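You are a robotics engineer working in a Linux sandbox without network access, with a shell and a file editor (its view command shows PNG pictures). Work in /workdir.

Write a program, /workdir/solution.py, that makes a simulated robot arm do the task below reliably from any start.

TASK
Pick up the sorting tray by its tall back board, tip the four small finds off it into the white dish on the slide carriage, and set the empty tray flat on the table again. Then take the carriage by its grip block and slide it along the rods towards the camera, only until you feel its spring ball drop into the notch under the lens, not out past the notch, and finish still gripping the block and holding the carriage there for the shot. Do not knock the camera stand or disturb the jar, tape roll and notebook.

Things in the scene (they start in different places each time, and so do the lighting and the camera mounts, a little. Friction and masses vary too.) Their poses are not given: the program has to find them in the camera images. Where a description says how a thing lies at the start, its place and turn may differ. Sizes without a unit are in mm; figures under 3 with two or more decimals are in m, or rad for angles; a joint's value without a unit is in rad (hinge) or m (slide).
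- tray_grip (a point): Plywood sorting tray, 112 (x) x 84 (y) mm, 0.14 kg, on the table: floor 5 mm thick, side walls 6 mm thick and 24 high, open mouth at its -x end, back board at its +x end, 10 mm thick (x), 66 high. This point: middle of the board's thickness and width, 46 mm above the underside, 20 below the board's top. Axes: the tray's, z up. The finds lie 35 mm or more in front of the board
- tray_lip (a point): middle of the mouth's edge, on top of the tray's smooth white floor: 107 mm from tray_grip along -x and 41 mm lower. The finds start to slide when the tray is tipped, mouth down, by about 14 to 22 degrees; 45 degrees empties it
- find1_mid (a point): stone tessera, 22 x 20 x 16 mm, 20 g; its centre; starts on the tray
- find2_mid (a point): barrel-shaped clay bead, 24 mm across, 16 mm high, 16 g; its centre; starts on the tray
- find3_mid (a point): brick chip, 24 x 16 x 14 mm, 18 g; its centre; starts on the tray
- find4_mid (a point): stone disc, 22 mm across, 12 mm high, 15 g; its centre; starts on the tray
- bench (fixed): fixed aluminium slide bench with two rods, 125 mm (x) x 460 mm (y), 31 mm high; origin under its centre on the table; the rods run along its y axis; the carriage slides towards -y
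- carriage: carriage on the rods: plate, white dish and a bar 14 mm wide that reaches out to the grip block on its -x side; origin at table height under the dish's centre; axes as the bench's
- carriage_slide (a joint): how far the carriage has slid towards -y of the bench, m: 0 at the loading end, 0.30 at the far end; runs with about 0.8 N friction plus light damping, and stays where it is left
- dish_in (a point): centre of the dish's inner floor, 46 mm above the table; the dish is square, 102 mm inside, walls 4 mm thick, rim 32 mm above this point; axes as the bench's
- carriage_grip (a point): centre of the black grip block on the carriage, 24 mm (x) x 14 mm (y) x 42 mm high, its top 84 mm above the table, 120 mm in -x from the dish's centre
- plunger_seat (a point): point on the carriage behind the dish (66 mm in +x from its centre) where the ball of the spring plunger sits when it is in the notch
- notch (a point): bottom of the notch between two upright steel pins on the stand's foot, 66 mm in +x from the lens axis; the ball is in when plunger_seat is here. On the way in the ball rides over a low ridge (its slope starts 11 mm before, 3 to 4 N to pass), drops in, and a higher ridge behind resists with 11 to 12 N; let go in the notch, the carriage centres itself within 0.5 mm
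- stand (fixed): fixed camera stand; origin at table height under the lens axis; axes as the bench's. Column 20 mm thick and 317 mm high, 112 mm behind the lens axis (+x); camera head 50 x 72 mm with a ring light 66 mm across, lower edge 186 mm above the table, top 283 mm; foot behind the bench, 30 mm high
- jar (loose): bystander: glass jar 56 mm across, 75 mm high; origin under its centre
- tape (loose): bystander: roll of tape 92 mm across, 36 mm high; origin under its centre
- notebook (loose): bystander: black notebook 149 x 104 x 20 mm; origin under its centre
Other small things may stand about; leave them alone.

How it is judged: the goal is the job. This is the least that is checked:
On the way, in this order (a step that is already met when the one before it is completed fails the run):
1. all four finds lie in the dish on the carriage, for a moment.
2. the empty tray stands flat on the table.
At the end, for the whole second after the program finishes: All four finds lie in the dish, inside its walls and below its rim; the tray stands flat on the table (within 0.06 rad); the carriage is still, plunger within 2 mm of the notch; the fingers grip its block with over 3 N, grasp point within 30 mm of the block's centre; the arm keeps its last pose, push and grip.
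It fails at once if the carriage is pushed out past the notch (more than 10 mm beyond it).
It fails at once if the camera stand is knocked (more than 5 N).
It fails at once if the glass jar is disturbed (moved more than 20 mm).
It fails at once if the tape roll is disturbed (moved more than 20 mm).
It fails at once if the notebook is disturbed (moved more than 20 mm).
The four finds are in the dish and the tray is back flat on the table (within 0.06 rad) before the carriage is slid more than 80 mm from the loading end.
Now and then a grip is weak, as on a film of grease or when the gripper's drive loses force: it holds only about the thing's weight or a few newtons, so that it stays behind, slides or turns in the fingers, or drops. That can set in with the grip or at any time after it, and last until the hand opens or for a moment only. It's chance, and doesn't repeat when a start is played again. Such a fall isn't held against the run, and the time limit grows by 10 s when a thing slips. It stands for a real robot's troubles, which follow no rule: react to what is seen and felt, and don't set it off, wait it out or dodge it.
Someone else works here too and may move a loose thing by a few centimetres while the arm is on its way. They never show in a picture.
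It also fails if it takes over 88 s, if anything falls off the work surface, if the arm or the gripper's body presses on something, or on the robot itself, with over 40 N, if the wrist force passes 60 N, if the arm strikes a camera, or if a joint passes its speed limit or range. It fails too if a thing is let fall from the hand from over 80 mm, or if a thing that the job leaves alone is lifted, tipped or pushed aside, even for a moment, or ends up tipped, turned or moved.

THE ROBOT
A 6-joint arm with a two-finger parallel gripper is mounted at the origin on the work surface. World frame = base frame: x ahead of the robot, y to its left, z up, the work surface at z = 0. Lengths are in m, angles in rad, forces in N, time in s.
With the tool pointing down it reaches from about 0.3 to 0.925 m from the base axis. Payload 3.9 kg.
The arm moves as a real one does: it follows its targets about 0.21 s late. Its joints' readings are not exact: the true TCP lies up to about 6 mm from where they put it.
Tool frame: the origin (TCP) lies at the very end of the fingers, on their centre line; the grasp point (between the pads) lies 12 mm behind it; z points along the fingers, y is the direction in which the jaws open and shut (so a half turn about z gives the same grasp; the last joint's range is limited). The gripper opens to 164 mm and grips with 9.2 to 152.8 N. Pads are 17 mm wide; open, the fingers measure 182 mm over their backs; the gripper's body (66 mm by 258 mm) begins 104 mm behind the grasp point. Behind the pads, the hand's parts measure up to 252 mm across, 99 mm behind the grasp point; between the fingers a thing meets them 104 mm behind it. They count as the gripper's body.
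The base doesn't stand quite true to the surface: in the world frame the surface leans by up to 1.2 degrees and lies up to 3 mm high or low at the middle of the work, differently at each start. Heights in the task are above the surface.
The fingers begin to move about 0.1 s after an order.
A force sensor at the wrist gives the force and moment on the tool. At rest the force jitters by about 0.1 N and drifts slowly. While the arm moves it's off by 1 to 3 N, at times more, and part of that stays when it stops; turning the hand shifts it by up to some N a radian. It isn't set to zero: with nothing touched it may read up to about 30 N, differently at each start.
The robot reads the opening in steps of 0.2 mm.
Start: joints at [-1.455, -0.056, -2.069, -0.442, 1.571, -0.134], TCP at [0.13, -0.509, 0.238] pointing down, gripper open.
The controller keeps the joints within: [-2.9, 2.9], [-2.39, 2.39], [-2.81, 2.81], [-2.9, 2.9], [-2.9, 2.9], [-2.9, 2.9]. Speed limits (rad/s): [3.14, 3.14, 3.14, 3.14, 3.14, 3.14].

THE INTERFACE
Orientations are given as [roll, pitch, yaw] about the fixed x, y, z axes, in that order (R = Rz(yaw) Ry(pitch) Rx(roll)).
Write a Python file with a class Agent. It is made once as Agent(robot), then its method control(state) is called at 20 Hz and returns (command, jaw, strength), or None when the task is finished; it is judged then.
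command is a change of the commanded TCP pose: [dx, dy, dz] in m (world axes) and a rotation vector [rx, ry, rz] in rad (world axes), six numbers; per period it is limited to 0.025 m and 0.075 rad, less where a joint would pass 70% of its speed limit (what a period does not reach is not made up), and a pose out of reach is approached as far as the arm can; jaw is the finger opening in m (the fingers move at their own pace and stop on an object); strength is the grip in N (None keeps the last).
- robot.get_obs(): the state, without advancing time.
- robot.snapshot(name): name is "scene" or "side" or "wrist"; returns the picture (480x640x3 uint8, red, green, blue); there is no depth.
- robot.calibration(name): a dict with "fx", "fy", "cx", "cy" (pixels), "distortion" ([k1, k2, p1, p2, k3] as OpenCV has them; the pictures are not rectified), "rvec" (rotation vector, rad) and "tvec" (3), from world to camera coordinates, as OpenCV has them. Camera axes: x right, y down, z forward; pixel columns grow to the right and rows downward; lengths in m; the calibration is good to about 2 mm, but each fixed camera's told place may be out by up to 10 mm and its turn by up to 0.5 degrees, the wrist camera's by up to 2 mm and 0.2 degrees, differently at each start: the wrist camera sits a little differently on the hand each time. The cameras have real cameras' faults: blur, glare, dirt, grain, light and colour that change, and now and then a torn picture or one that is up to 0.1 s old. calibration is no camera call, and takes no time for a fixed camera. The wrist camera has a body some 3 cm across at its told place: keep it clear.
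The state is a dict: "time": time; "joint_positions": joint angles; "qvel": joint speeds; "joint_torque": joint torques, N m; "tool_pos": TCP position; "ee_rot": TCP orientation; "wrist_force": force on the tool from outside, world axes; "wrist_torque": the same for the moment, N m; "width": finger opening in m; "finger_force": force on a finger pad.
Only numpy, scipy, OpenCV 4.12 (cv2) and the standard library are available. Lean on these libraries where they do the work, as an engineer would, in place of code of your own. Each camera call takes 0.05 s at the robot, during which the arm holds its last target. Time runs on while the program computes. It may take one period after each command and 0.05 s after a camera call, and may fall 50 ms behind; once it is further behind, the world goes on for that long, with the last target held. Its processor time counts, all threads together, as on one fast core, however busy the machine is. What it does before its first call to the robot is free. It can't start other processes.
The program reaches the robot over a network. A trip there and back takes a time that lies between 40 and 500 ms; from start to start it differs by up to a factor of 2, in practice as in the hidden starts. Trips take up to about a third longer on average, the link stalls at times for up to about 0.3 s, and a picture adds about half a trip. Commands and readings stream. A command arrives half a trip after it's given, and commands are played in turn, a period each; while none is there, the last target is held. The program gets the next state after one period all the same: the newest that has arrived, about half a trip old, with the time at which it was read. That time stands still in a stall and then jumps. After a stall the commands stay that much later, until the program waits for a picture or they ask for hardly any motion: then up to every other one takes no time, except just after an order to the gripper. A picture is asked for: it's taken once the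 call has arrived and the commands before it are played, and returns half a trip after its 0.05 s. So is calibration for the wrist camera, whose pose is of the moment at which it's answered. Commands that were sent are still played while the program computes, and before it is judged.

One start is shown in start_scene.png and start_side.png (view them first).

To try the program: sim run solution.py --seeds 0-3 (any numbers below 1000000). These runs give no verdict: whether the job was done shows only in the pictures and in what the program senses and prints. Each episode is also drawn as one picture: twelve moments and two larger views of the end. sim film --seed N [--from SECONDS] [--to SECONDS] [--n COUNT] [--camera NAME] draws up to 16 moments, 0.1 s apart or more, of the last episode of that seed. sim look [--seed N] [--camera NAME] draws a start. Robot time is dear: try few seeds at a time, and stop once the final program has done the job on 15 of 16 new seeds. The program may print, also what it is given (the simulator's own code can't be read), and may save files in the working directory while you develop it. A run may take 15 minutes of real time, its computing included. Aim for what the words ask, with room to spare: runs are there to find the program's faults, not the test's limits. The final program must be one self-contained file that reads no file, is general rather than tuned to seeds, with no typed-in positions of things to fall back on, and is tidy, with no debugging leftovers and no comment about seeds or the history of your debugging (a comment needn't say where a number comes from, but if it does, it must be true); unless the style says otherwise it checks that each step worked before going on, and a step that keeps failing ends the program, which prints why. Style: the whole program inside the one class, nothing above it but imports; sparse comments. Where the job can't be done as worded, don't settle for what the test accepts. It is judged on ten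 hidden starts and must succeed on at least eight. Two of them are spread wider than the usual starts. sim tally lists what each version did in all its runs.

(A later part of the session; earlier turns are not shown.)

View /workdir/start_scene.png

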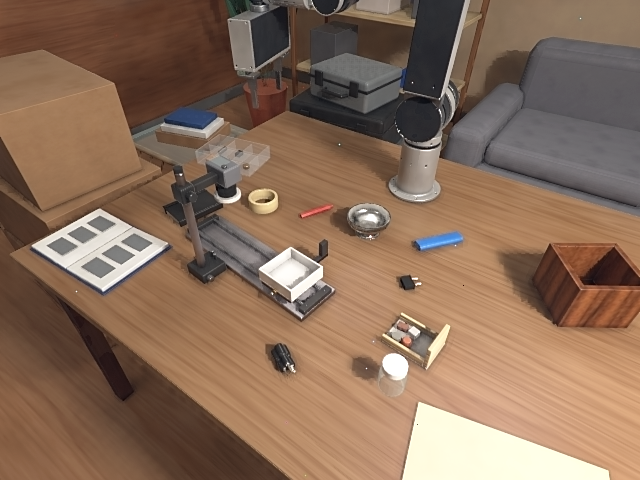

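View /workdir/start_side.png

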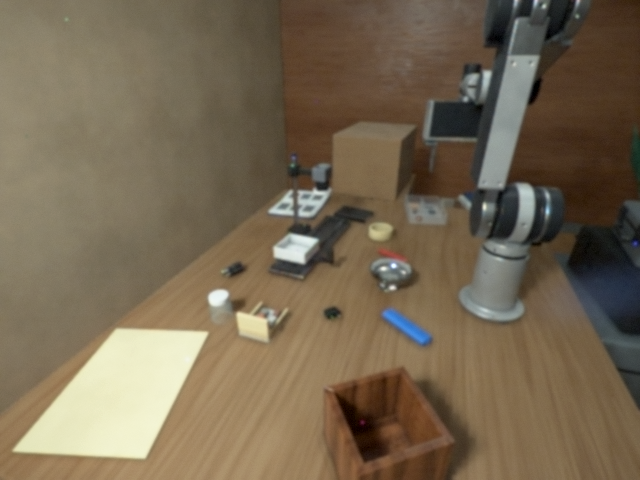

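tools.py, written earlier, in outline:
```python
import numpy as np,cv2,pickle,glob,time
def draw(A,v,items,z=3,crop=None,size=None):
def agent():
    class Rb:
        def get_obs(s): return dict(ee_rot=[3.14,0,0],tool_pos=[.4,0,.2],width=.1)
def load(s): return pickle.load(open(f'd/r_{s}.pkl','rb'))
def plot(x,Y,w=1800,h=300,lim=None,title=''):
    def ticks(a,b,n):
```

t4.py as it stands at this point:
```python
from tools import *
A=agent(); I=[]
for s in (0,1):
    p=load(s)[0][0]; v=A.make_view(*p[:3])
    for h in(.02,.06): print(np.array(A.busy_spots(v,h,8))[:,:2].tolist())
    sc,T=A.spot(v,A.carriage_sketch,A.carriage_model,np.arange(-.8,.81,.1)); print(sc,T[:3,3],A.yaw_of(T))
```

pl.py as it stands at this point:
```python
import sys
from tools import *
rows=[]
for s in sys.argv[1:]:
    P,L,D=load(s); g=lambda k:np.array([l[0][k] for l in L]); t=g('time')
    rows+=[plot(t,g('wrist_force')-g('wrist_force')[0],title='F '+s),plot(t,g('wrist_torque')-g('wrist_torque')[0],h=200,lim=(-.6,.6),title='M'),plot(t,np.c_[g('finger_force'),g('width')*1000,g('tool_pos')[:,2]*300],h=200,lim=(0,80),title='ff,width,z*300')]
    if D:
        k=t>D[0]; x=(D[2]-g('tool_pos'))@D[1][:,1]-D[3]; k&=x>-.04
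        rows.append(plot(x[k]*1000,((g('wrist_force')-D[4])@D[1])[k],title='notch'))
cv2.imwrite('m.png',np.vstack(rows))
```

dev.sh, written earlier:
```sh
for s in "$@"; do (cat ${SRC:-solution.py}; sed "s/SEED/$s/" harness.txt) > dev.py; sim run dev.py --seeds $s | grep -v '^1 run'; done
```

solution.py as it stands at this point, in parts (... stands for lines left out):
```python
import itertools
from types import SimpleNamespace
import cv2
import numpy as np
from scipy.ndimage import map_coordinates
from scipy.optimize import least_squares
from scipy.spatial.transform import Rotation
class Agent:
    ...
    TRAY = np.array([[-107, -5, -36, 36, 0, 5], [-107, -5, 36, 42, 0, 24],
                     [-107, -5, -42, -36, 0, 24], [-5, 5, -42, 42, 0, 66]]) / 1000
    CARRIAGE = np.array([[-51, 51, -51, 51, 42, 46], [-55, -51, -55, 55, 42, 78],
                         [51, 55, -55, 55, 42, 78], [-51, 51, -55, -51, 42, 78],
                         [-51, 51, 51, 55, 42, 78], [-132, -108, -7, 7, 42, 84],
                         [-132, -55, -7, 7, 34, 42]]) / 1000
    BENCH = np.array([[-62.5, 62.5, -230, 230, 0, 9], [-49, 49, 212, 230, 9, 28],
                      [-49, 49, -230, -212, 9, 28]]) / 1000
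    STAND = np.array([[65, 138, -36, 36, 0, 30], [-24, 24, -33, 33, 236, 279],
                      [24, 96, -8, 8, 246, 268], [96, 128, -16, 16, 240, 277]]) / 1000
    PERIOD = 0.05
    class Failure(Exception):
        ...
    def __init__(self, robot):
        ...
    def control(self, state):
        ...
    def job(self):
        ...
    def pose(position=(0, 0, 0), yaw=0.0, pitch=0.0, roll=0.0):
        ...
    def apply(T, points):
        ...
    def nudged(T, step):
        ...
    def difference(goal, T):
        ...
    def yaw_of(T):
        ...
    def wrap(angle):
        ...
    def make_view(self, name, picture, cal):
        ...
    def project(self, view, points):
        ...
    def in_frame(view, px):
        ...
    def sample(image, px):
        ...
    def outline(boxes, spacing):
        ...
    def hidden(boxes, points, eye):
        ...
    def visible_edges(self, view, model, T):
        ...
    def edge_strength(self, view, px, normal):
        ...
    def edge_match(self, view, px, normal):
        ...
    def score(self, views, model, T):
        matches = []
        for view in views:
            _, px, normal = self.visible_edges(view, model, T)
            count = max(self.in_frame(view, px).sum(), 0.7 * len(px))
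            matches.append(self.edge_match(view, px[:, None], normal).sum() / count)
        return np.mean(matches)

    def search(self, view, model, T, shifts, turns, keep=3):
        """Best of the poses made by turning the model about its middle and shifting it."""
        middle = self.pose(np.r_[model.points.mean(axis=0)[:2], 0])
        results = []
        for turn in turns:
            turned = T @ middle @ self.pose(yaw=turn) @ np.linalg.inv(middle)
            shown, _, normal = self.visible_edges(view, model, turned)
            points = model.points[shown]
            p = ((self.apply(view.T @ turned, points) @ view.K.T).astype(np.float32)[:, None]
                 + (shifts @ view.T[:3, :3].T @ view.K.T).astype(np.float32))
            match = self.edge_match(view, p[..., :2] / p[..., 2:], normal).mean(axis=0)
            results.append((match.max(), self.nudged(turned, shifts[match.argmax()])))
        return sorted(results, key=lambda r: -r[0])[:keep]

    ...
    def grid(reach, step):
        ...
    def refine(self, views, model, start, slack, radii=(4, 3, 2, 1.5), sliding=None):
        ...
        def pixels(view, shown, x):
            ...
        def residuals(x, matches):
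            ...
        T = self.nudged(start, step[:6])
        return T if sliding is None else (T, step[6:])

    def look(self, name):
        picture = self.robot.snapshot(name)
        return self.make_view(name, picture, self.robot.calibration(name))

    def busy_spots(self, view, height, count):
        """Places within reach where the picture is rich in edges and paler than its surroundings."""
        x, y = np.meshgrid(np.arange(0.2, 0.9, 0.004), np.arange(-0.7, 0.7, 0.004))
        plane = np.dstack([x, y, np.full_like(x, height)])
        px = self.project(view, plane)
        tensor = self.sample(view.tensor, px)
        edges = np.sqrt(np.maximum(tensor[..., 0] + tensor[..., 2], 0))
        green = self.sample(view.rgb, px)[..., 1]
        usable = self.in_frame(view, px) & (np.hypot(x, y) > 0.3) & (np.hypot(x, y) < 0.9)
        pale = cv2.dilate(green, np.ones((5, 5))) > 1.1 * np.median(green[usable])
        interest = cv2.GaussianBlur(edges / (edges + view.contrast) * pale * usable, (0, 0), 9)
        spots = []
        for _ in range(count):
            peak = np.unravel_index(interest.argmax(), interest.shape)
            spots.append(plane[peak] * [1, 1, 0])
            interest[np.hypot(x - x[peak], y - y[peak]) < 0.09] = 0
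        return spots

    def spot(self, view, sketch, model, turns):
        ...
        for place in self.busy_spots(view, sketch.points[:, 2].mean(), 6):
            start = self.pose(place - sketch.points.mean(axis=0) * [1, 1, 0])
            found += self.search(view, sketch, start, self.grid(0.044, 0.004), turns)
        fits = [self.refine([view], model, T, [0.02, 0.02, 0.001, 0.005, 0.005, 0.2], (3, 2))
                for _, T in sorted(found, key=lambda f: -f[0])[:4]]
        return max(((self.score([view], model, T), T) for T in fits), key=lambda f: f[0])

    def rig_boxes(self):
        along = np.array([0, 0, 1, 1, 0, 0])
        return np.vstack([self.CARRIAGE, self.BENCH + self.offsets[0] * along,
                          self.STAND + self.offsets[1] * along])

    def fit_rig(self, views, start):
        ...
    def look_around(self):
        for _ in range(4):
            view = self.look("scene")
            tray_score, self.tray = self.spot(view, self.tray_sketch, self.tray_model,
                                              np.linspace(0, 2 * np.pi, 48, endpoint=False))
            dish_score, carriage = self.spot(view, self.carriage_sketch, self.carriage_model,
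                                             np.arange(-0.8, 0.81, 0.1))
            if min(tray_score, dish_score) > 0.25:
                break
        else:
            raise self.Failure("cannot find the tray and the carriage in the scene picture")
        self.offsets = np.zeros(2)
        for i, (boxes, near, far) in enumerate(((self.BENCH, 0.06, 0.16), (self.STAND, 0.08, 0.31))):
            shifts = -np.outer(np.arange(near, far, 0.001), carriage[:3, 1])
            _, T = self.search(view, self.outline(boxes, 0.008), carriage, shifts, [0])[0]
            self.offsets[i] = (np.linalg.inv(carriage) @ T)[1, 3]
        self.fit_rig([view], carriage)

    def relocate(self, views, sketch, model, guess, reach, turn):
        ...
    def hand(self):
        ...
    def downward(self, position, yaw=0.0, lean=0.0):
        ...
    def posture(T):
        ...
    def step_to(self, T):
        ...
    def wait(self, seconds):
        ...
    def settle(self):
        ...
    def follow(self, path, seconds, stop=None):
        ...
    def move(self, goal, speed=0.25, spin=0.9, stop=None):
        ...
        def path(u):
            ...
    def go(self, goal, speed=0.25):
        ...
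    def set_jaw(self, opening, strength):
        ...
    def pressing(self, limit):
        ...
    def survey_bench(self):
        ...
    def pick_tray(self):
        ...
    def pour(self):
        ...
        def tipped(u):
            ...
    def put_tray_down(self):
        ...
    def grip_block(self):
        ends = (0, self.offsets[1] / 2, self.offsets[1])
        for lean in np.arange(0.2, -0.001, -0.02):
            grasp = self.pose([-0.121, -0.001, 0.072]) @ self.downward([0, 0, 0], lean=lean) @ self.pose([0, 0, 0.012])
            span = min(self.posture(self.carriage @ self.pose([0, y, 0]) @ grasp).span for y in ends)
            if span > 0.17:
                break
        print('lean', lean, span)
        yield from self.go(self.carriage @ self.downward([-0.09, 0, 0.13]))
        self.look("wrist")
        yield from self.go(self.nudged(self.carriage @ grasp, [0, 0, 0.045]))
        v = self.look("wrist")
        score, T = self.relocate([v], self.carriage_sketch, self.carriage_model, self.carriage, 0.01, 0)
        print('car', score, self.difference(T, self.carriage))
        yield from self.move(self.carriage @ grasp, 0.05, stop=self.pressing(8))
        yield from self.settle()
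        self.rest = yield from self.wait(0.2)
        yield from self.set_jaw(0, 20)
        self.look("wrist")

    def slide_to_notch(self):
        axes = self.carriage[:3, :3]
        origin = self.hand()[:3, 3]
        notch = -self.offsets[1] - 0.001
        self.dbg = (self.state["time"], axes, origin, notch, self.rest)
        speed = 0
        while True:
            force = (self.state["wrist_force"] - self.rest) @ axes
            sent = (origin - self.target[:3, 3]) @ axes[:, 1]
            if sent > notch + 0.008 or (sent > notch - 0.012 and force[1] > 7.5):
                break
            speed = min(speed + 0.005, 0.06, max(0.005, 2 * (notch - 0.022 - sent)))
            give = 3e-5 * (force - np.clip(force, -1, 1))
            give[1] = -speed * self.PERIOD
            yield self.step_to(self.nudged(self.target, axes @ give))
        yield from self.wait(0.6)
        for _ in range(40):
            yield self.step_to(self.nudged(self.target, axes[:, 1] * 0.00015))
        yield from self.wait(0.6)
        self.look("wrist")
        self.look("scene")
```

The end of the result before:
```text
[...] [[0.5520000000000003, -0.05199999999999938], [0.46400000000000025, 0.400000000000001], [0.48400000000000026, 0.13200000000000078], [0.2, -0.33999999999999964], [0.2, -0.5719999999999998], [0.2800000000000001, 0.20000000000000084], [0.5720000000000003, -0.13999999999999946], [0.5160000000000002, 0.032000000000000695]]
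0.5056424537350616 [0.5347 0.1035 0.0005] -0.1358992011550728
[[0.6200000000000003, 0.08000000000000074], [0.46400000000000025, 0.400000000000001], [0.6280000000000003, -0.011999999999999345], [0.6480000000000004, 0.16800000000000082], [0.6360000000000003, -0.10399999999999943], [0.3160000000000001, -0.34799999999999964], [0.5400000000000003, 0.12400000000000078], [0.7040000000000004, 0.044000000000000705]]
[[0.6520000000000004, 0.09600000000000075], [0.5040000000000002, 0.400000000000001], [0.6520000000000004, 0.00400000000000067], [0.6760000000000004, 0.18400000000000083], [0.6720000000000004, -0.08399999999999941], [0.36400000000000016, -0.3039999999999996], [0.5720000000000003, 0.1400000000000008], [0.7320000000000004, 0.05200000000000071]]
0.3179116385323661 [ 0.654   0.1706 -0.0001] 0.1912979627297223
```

```bash
cd /workdir; python3 - <<'E'
s=open('solution.py').read()
a=s.index("    def busy_spots("); b=s.index("    def rig_boxes(")
s=s[:a]+'''    def direction_maps(self, view):
        """Edge match for twelve edge directions, widened by a pixel and stacked as one tall image."""
        xx, xy, yy = cv2.split(view.tensor)
        maps = []
        for angle in np.arange(12) * np.pi / 12:
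            c, s = float(np.cos(angle)), float(np.sin(angle))
            square = np.maximum(c * c * xx + 2 * c * s * xy + s * s * yy, 0)
            across, along = np.sqrt(square), np.sqrt(np.maximum(xx + yy - square, 0))
            match = np.maximum(across - 1.5 * along, 0) / (across + 2 * view.contrast)
            maps.append(cv2.dilate(match.astype(np.float32), np.ones((3, 3))))
        return np.vstack(maps)

    def spot(self, view, maps, sketch, model, turns):
        """Look for a thing everywhere within the arm's reach; returns its score and pose."""
        ticks = np.arange(-0.108, 0.109, 0.006)
        tile = np.array([(x, y, 0) for x in ticks for y in ticks])
        leads = []
        for centre in itertools.product(np.arange(0.33, 0.8, 0.22), np.arange(-0.55, 0.6, 0.22), [0]):
            radius = np.linalg.norm(tile + centre, axis=1)
            shifts = tile[(radius > 0.3) & (radius < 0.9) & self.in_frame(view, self.project(view, tile + centre))]
            for turn in turns if len(shifts) else []:
                T = self.pose(centre, turn)
                px, normal = self.shifted_edges(view, sketch, T, shifts)
                direction = np.round(np.arctan2(normal[:, 1], normal[:, 0]) * 12 / np.pi) % 12
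                px[..., 1] = px[..., 1].clip(0, 479) + 480 * direction[:, None].astype(np.float32)
                match = self.sample(maps, px).mean(axis=0)
                leads.append((match.max(), self.nudged(T, shifts[match.argmax()])))
        fits = []
        for _, T in sorted(leads, key=lambda lead: -lead[0])[:16]:
            _, T = self.search(view, sketch, T, self.grid(0.008, 0.002), [-0.07, 0, 0.07])[0]
            fits.append(self.refine([view], model, T, [0.02, 0.02, 0.001, 0.005, 0.005, 0.2], (2, 1.5)))
        return max(((self.score([view], model, T), T) for T in fits), key=lambda fit: fit[0])

'''+s[b:]
s=s.replace('''            shown, _, normal = self.visible_edges(view, model, turned)
            points = model.points[shown]
            p = ((self.apply(view.T @ turned, points) @ view.K.T).astype(np.float32)[:, None]
                 + (shifts @ view.T[:3, :3].T @ view.K.T).astype(np.float32))
            match = self.edge_match(view, p[..., :2] / p[..., 2:], normal).mean(axis=0)
''','''            match = self.edge_match(view, *self.shifted_edges(view, model, turned, shifts)).mean(axis=0)
''').replace('''    def search(''','''    def shifted_edges(self, view, model, T, shifts):
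        shown, _, normal = self.visible_edges(view, model, T)
        a = (self.apply(view.T @ T, model.points[shown]) @ view.K.T).astype(np.float32)
        b = (shifts @ view.T[:3, :3].T @ view.K.T).astype(np.float32)
        u, v, w = (np.add.outer(a[:, i], b[:, i]) for i in range(3))
        return cv2.merge([u / w, v / w]), normal

    def search(''').replace('self.spot(view, self','self.spot(view, maps, self').replace('''            view = self.look("scene")
            tray_score''','''            view = self.look("scene")
            maps = self.direction_maps(view)
            tray_score''')
open('solution.py','w').write(s)
E
cat > t4.py <<'E'
from tools import *
from scipy.spatial.transform import Rotation as R
A=agent(); I=[]
_,ref,cal=load(1)[0][0][:3]; sift=cv2.SIFT_create(); k0,d0=sift.detectAndCompute(cv2.cvtColor(ref,7),None)
def ray(p): r=np.c_[(p-[cal['cx'],cal['cy']])/cal['fx'],np.ones(len(p))]; return r/np.linalg.norm(r,axis=1)[:,None]
for s in range(4,36):
    im=cv2.imread(f'L/{s}.png')[...,::-1].copy(); k,d=sift.detectAndCompute(cv2.cvtColor(im,7),None)
    m=[a for a,b in cv2.BFMatcher().knnMatch(d0,d,k=2) if a.distance<.75*b.distance]; p0=np.array([k0[a.queryIdx].pt for a in m]);p1=np.array([k[a.trainIdx].pt for a in m])
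    H,inl=cv2.findHomography(p0,p1,cv2.RANSAC,6); inl=inl.ravel()>0; dR=R.align_vectors(ray(p1[inl]),ray(p0[inl]))[0]
    c=dict(cal,rvec=(dR*R.from_rotvec(cal['rvec'])).as_rotvec(),tvec=dR.apply(cal['tvec']))
    v=A.make_view('scene',im,c); A.look=lambda n:v; t=time.time()
    try: A.look_around()
    except A.Failure: print('FAIL')
    print(s,'%.1f'%(time.time()-t),'%.2f %.2f'%(A.score([v],A.tray_model,A.tray),A.score([v],A.carriage_model,A.carriage)),A.tray[:2,3],'%.2f'%A.wrap(A.yaw_of(A.tray)+np.pi),A.carriage[:3,3],'%.2f'%A.yaw_of(A.carriage),A.offsets)
    I.append(cv2.resize(draw(A,v,[(A.tray_model,A.tray),(A.outline(A.rig_boxes(),.008),A.carriage)],2)[260:860,300:1200],None,fx=.55,fy=.55,interpolation=cv2.INTER_AREA))
cv2.imwrite('m.png',sheet(I,5))
E
python3 t4.py
```

View /workdir/m.png

```text
4 3.4 0.50 0.62 [0.378  0.2738] -0.33 [ 0.5766  0.1207 -0.0227] -0.11 [-0.1333 -0.2137]
5 3.3 0.45 0.50 [0.5442 0.2648] 1.43 [ 0.5481  0.1336 -0.0208] -0.05 [-0.1607 -0.2406]
6 3.4 0.46 0.50 [0.5237 0.1212] 0.74 [ 0.5918 -0.0719 -0.0121] -0.00 [-0.145  -0.2045]
7 3.5 0.51 0.59 [0.6018 0.1844] 2.95 [ 0.6353 -0.0289 -0.0037] -0.07 [-0.1379 -0.1978]
8 4.0 0.54 0.57 [0.4884 0.2752] 1.72 [ 0.5478  0.0325 -0.0128] 0.07 [-0.1594 -0.2384]
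9 4.0 0.53 0.60 [0.5099 0.2244] 0.57 [ 0.6128  0.0422 -0.0212] 0.06 [-0.1608 -0.2209]
10 3.9 0.52 0.61 [0.5613 0.3114] 2.47 [ 0.5628  0.0877 -0.0162] -0.09 [-0.1467 -0.237 ]
11 4.1 0.52 0.61 [0.5132 0.2284] 0.18 [ 0.5465 -0.0911 -0.0198] -0.12 [-0.1316 -0.1908]
12 4.0 0.45 0.53 [0.6224 0.3066] -2.23 [ 0.5954  0.0703 -0.0241] -0.09 [-0.134  -0.2111]
13 3.5 0.49 0.54 [0.5828 0.3749] -1.96 [ 0.6051  0.0846 -0.0308] -0.06 [-0.1336 -0.19  ]
14 3.4 0.50 0.52 [0.4968 0.3586] 0.13 [ 0.5438  0.0102 -0.0194] 0.09 [-0.1461 -0.2192]
15 3.5 0.48 0.56 [0.5023 0.2758] -1.50 [ 0.604   0.0224 -0.0143] -0.11 [-0.1472 -0.2385]
16 3.5 0.42 0.55 [0.4647 0.3247] 2.37 [ 0.6074  0.0911 -0.0237] -0.04 [-0.1607 -0.2534]
17 3.5 0.41 0.50 [0.5195 0.3077] 2.72 [ 0.5584 -0.0348 -0.0181] -0.04 [-0.1406 -0.2165]
18 3.3 0.54 0.61 [0.5153 0.1597] 1.69 [ 0.5604 -0.0129 -0.0181] -0.10 [-0.145  -0.2207]
19 3.6 0.53 0.58 [0.3823 0.3103] 0.64 [ 0.5959 -0.0012 -0.0214] -0.12 [-0.1614 -0.2171]
20 3.4 0.49 0.60 [0.6524 0.2312] 2.45 [ 0.5428 -0.0128 -0.0252] -0.01 [-0.1419 -0.2317]
21 3.3 0.46 0.52 [0.5704 0.2522] -1.91 [ 0.5468 -0.053   0.0001] -0.05 [-0.1312 -0.1801]
22 3.3 0.45 0.53 [0.4538 0.3865] -1.77 [ 0.6018  0.0282 -0.0207] 0.02 [-0.1627 -0.2063]
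23 3.3 0.55 0.58 [0.5761 0.3088] 2.02 [ 0.5848  0.1539 -0.0206] -0.11 [-0.1398 -0.2007]
24 3.4 0.52 0.59 [0.4097 0.4429] -0.51 [ 0.627   0.0767 -0.0118] -0.00 [-0.1366 -0.2106]
25 3.4 0.52 0.53 [0.5284 0.2235] 0.86 [ 0.6316  0.077  -0.0158] -0.04 [-0.1599 -0.2308]
26 2.8 0.52 0.61 [0.5599 0.3062] 1.96 [ 0.5985  0.1112 -0.0185] 0.05 [-0.1426 -0.2183]
27 2.9 0.45 0.47 [0.4213 0.1648] 0.62 [ 0.6309  0.1065 -0.0255] -0.05 [-0.1531 -0.2137]
28 3.2 0.58 0.56 [0.371  0.3126] 0.25 [ 0.6493  0.0718 -0.0114] -0.13 [-0.1417 -0.226 ]
29 3.1 0.41 0.60 [0.4634 0.3757] -0.51 [ 0.5872  0.0349 -0.025 ] -0.07 [-0.1635 -0.2497]
30 3.1 0.56 0.49 [0.5676 0.2334] -0.14 [ 0.5562  0.021  -0.0151] 0.02 [-0.1481 -0.2115]
31 3.3 0.52 0.62 [0.4295 0.2291] 1.78 [ 0.5877  0.0067 -0.0188] -0.02 [-0.1315 -0.2253]
32 3.6 0.47 0.57 [0.5328 0.3438] 2.36 [ 0.5708 -0.003  -0.0223] -0.05 [-0.1349 -0.1895]
33 3.3 0.56 0.53 [0.4949 0.2948] 0.19 [ 0.5777 -0.0322 -0.0132] -0.05 [-0.1567 -0.2178]
34 3.5 0.38 0.50 [0.4434 0.2656] -1.13 [ 0.6043 -0.0165 -0.0148] 0.02 [-0.1491 -0.2058]
35 3.5 0.49 0.60 [0.4766 0.3912] -2.33 [ 0.5592  0.0983 -0.0208] 0.10 [-0.1363 -0.232 ]
```

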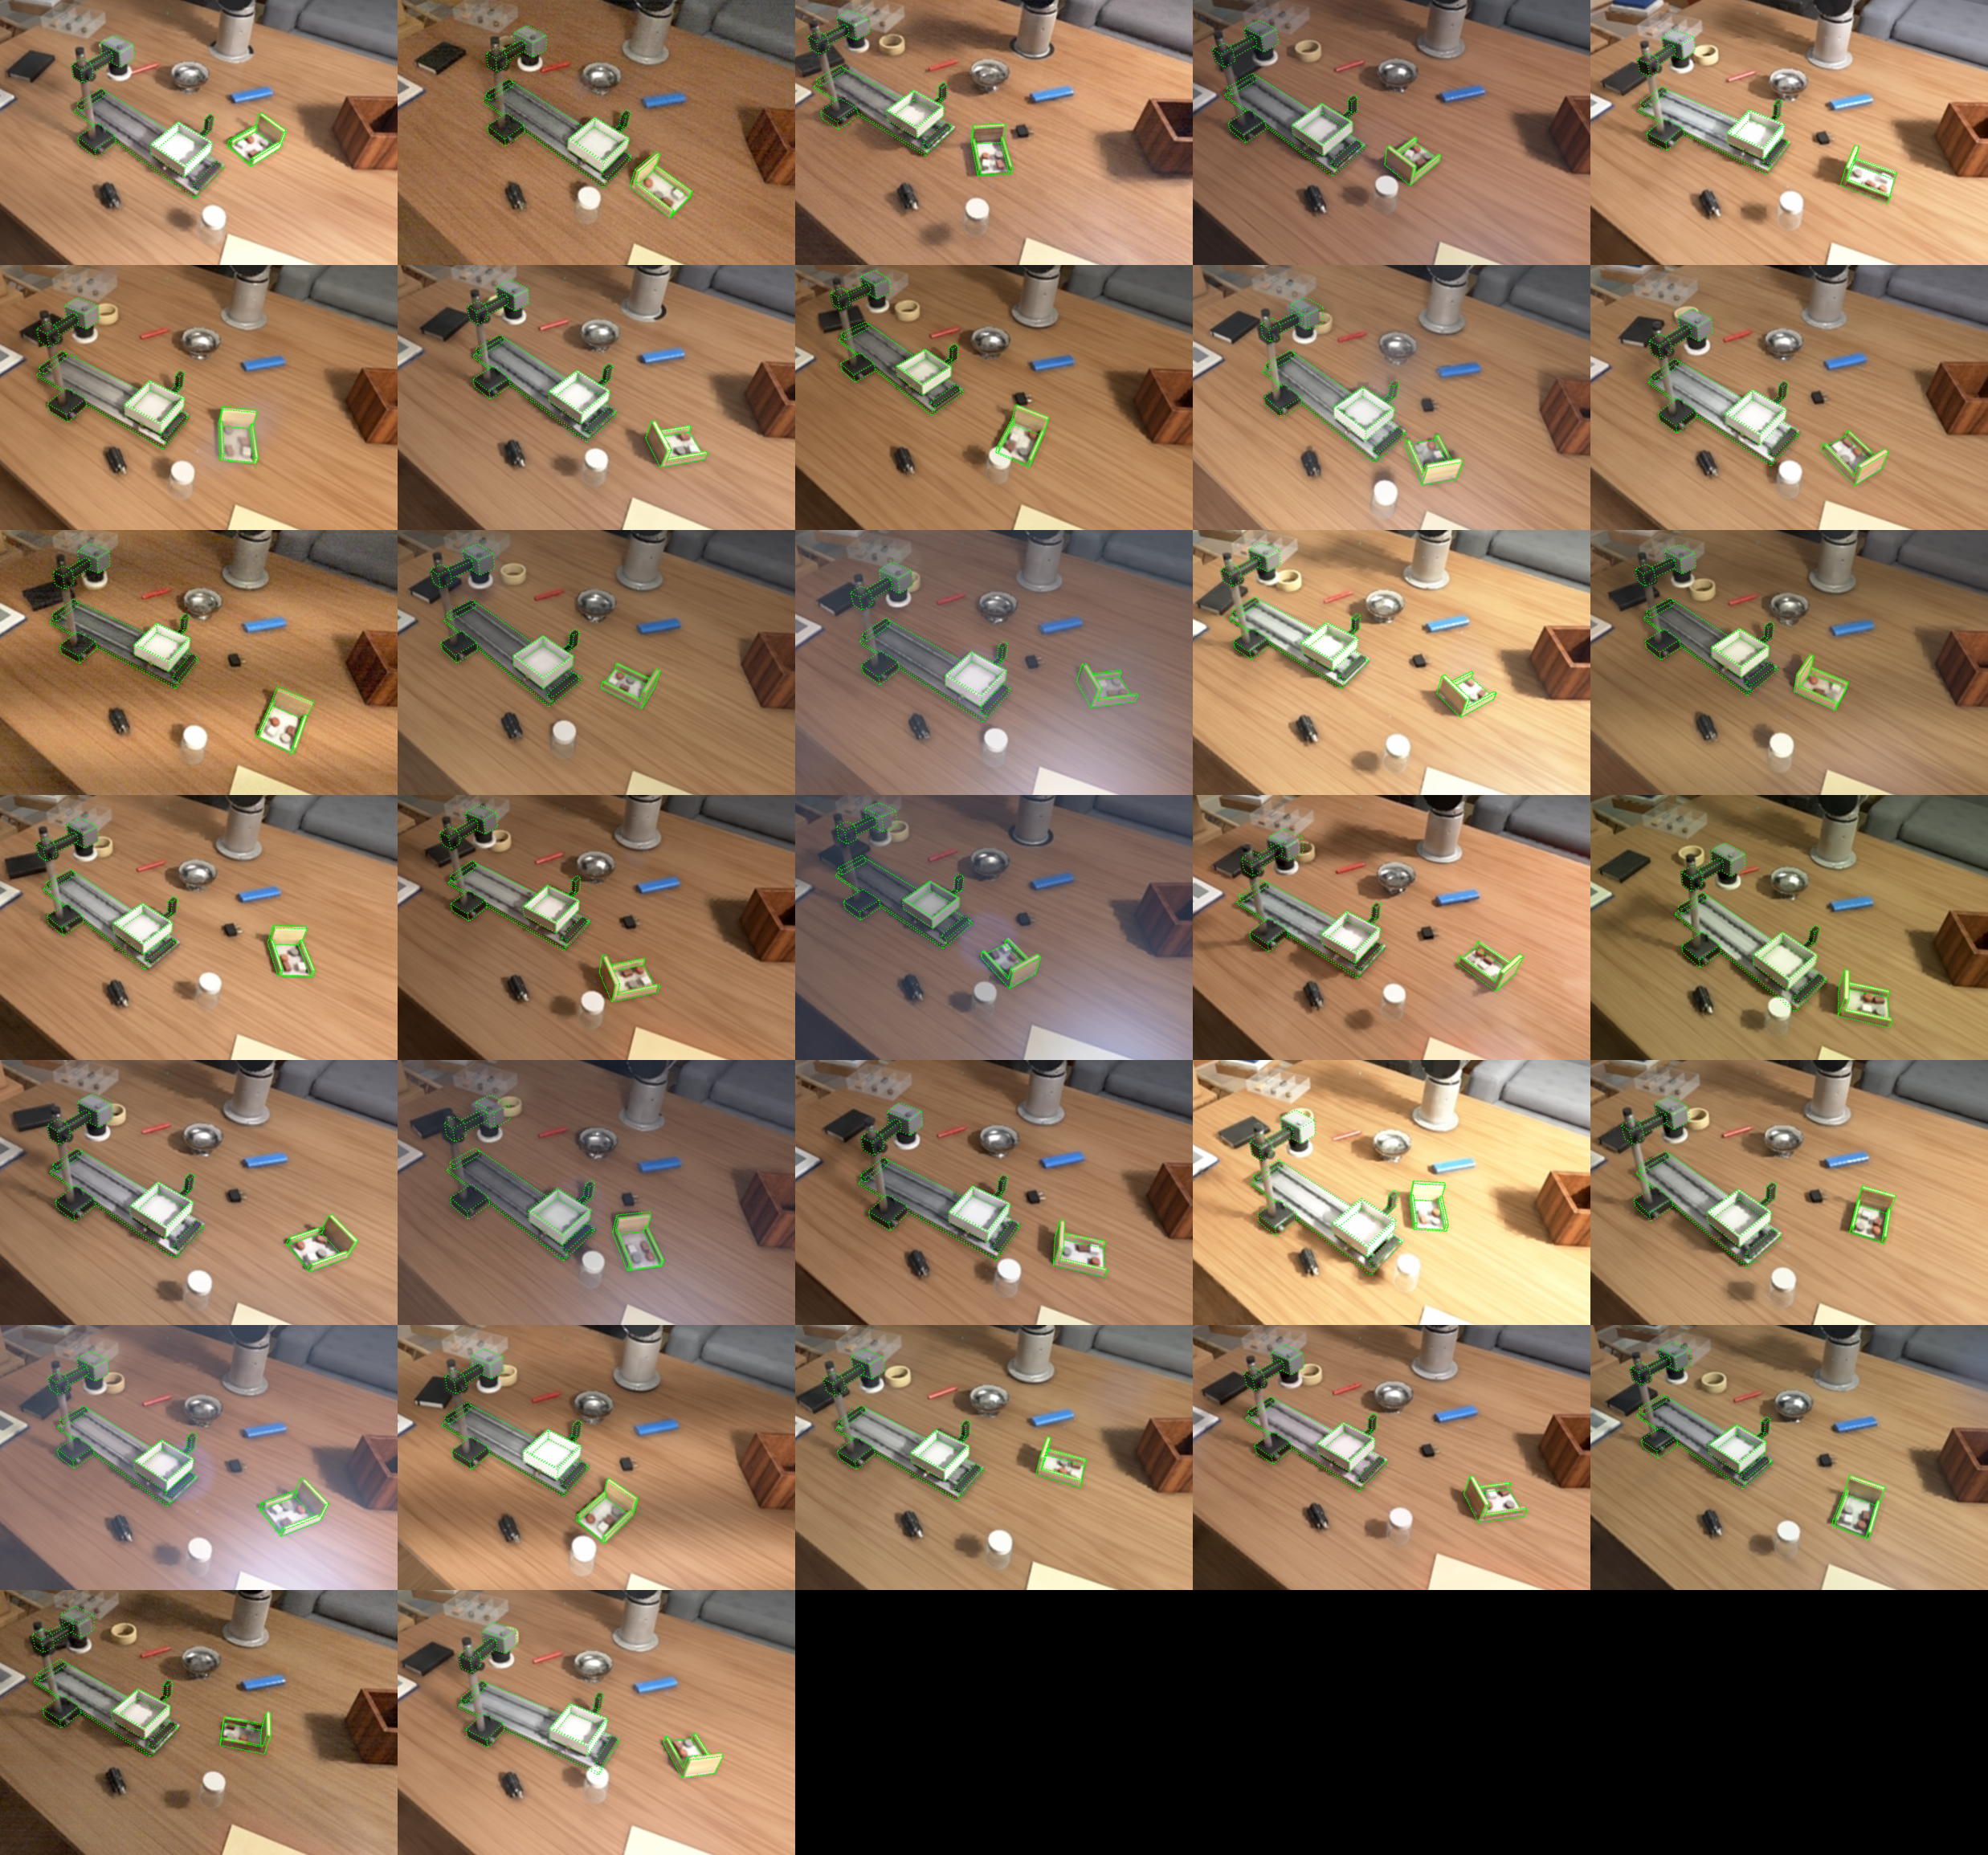

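```bash
cd /workdir; python3 - <<'E'
s=open('solution.py').read()
s=s.replace("(self.BENCH, 0.06, 0.16), (self.STAND, 0.08, 0.31)","(self.BENCH, 0.07, 0.19), (self.STAND, 0.1, 0.31)")
s=s.replace("give = 3e-5 * (force - np.clip(force, -1, 1))","give = 2.5e-6 * force").replace("self.set_jaw(0, 20)","self.set_jaw(0, 14)")
open('solution.py','w').write(s)
E
bash dev.sh 7 11 12 21; python3 pl.py 7 11 12 21; python3 -c "
import cv2,numpy as np
m=cv2.imread('m.png'); cv2.imwrite('m.png',np.vstack([np.vstack([m[i*1000:i*1000+300],m[i*1000+700:i*1000+1000]]) for i in range(len(m)//1000)]))"
```

View /workdir/m.png

```text
seed 7: ran (55.46 s, 2.33 s of it while the program computed)
  peaks (forces smoothed over 0.04 s; joint_speed as a share of its limit): {'wrist_N': 29.19, 'joint_speed': 0.48}
  printed:
    rig 0.5033695032263314 [ 0.6278 -0.0362  0.0064] [-0.0041  0.0012  1.    ] [-0.1356 -0.2024]
    tray 0.645854731968471 [0.5942 0.1789 0.009 ]
    tray 0.6157322213763282 [0.5944 0.1791 0.0098] [-0.0108 -0.0082  0.9999]
    grip 0.00963 59.99138116836548
    lean 0.2 0.22926828302836613
    car 0.5519752782248052 [ 0.0002  0.001   0.0017  0.0058 -0.0033  0.0024]
seed 7 drawn, picture: /workdir/pics/film_8_7.png
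seed 11: ran (49.22 s, 2.26 s of it while the program computed)
  peaks (forces smoothed over 0.04 s; joint_speed as a share of its limit): {'wrist_N': 28.72, 'joint_speed': 0.44}
  printed:
    rig 0.5255024116071214 [ 0.5446 -0.0756 -0.0009] [0.0004 0.0231 0.9997] [-0.1321 -0.1943]
    tray 0.6358552115304129 [ 0.5006  0.2458 -0.0006]
    tray 0.5782967774000036 [ 0.5004  0.2459 -0.0033] [-0.0139 -0.0009  0.9999]
    grip 0.00963 59.99982833862305
    lean 0.12000000000000005 0.1763125920530352
    car 0.5207145968739059 [ 0.0009  0.0012  0.0028  0.0038 -0.0077  0.0011]
seed 11 drawn, picture: /workdir/pics/film_9_11.png
seed 12: stopped at 26.95 s: the force at the wrist passed 60 N (26.95 s, 2.37 s of it while the program computed)
  peaks (forces smoothed over 0.04 s; joint_speed as a share of its limit): {'wrist_N': 61.12, 'joint_speed': 0.48}
  printed:
    rig 0.5401360825296236 [0.6012 0.087  0.0067] [-0.0065  0.0166  0.9998] [-0.1331 -0.2234]
    tray 0.597966057913644 [0.6069 0.3227 0.0063]
    tray 0.571100110172676 [0.607  0.3227 0.0052] [-0.0051  0.0046  1.    ]
    grip 0.00963 59.98897433280945
seed 12 drawn, picture: /workdir/pics/film_10_12.png
seed 21: ran (48.84 s, 2.24 s of it while the program computed)
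  peaks (forces smoothed over 0.04 s; joint_speed as a share of its limit): {'wrist_N': 31.61, 'joint_speed': 0.53}
  printed:
    rig 0.5729577295197519 [ 0.5633 -0.0423  0.0043] [0.0151 0.0207 0.9997] [-0.1324 -0.194 ]
    tray 0.5870176587785993 [0.6005 0.2657 0.0055]
    tray 0.5084856646863417 [0.6006 0.2658 0.0029] [0.0102 0.0116 0.9999]
    grip 0.00963 59.99987304210663
    lean 0.2 0.1732184690753083
    car 0.5615763594464558 [-0.0001  0.001   0.0021  0.001  -0.0023  0.0012]
seed 21 drawn, picture: /workdir/pics/film_11_21.png
Traceback (most recent call last):
  File "/workdir/pl.py", line 5, in <module>
    P,L,D=load(s); g=lambda k:np.array([l[0][k] for l in L]); t=g('time')
          ~~~~^^^
  File "/workdir/tools.py", line 17, in load
    def load(s): return pickle.load(open(f'd/r_{s}.pkl','rb'))
                                    ~~~~^^^^^^^^^^^^^^^^^^^^^
FileNotFoundError: [Errno 2] No such file or directory: 'd/r_12.pkl'
```

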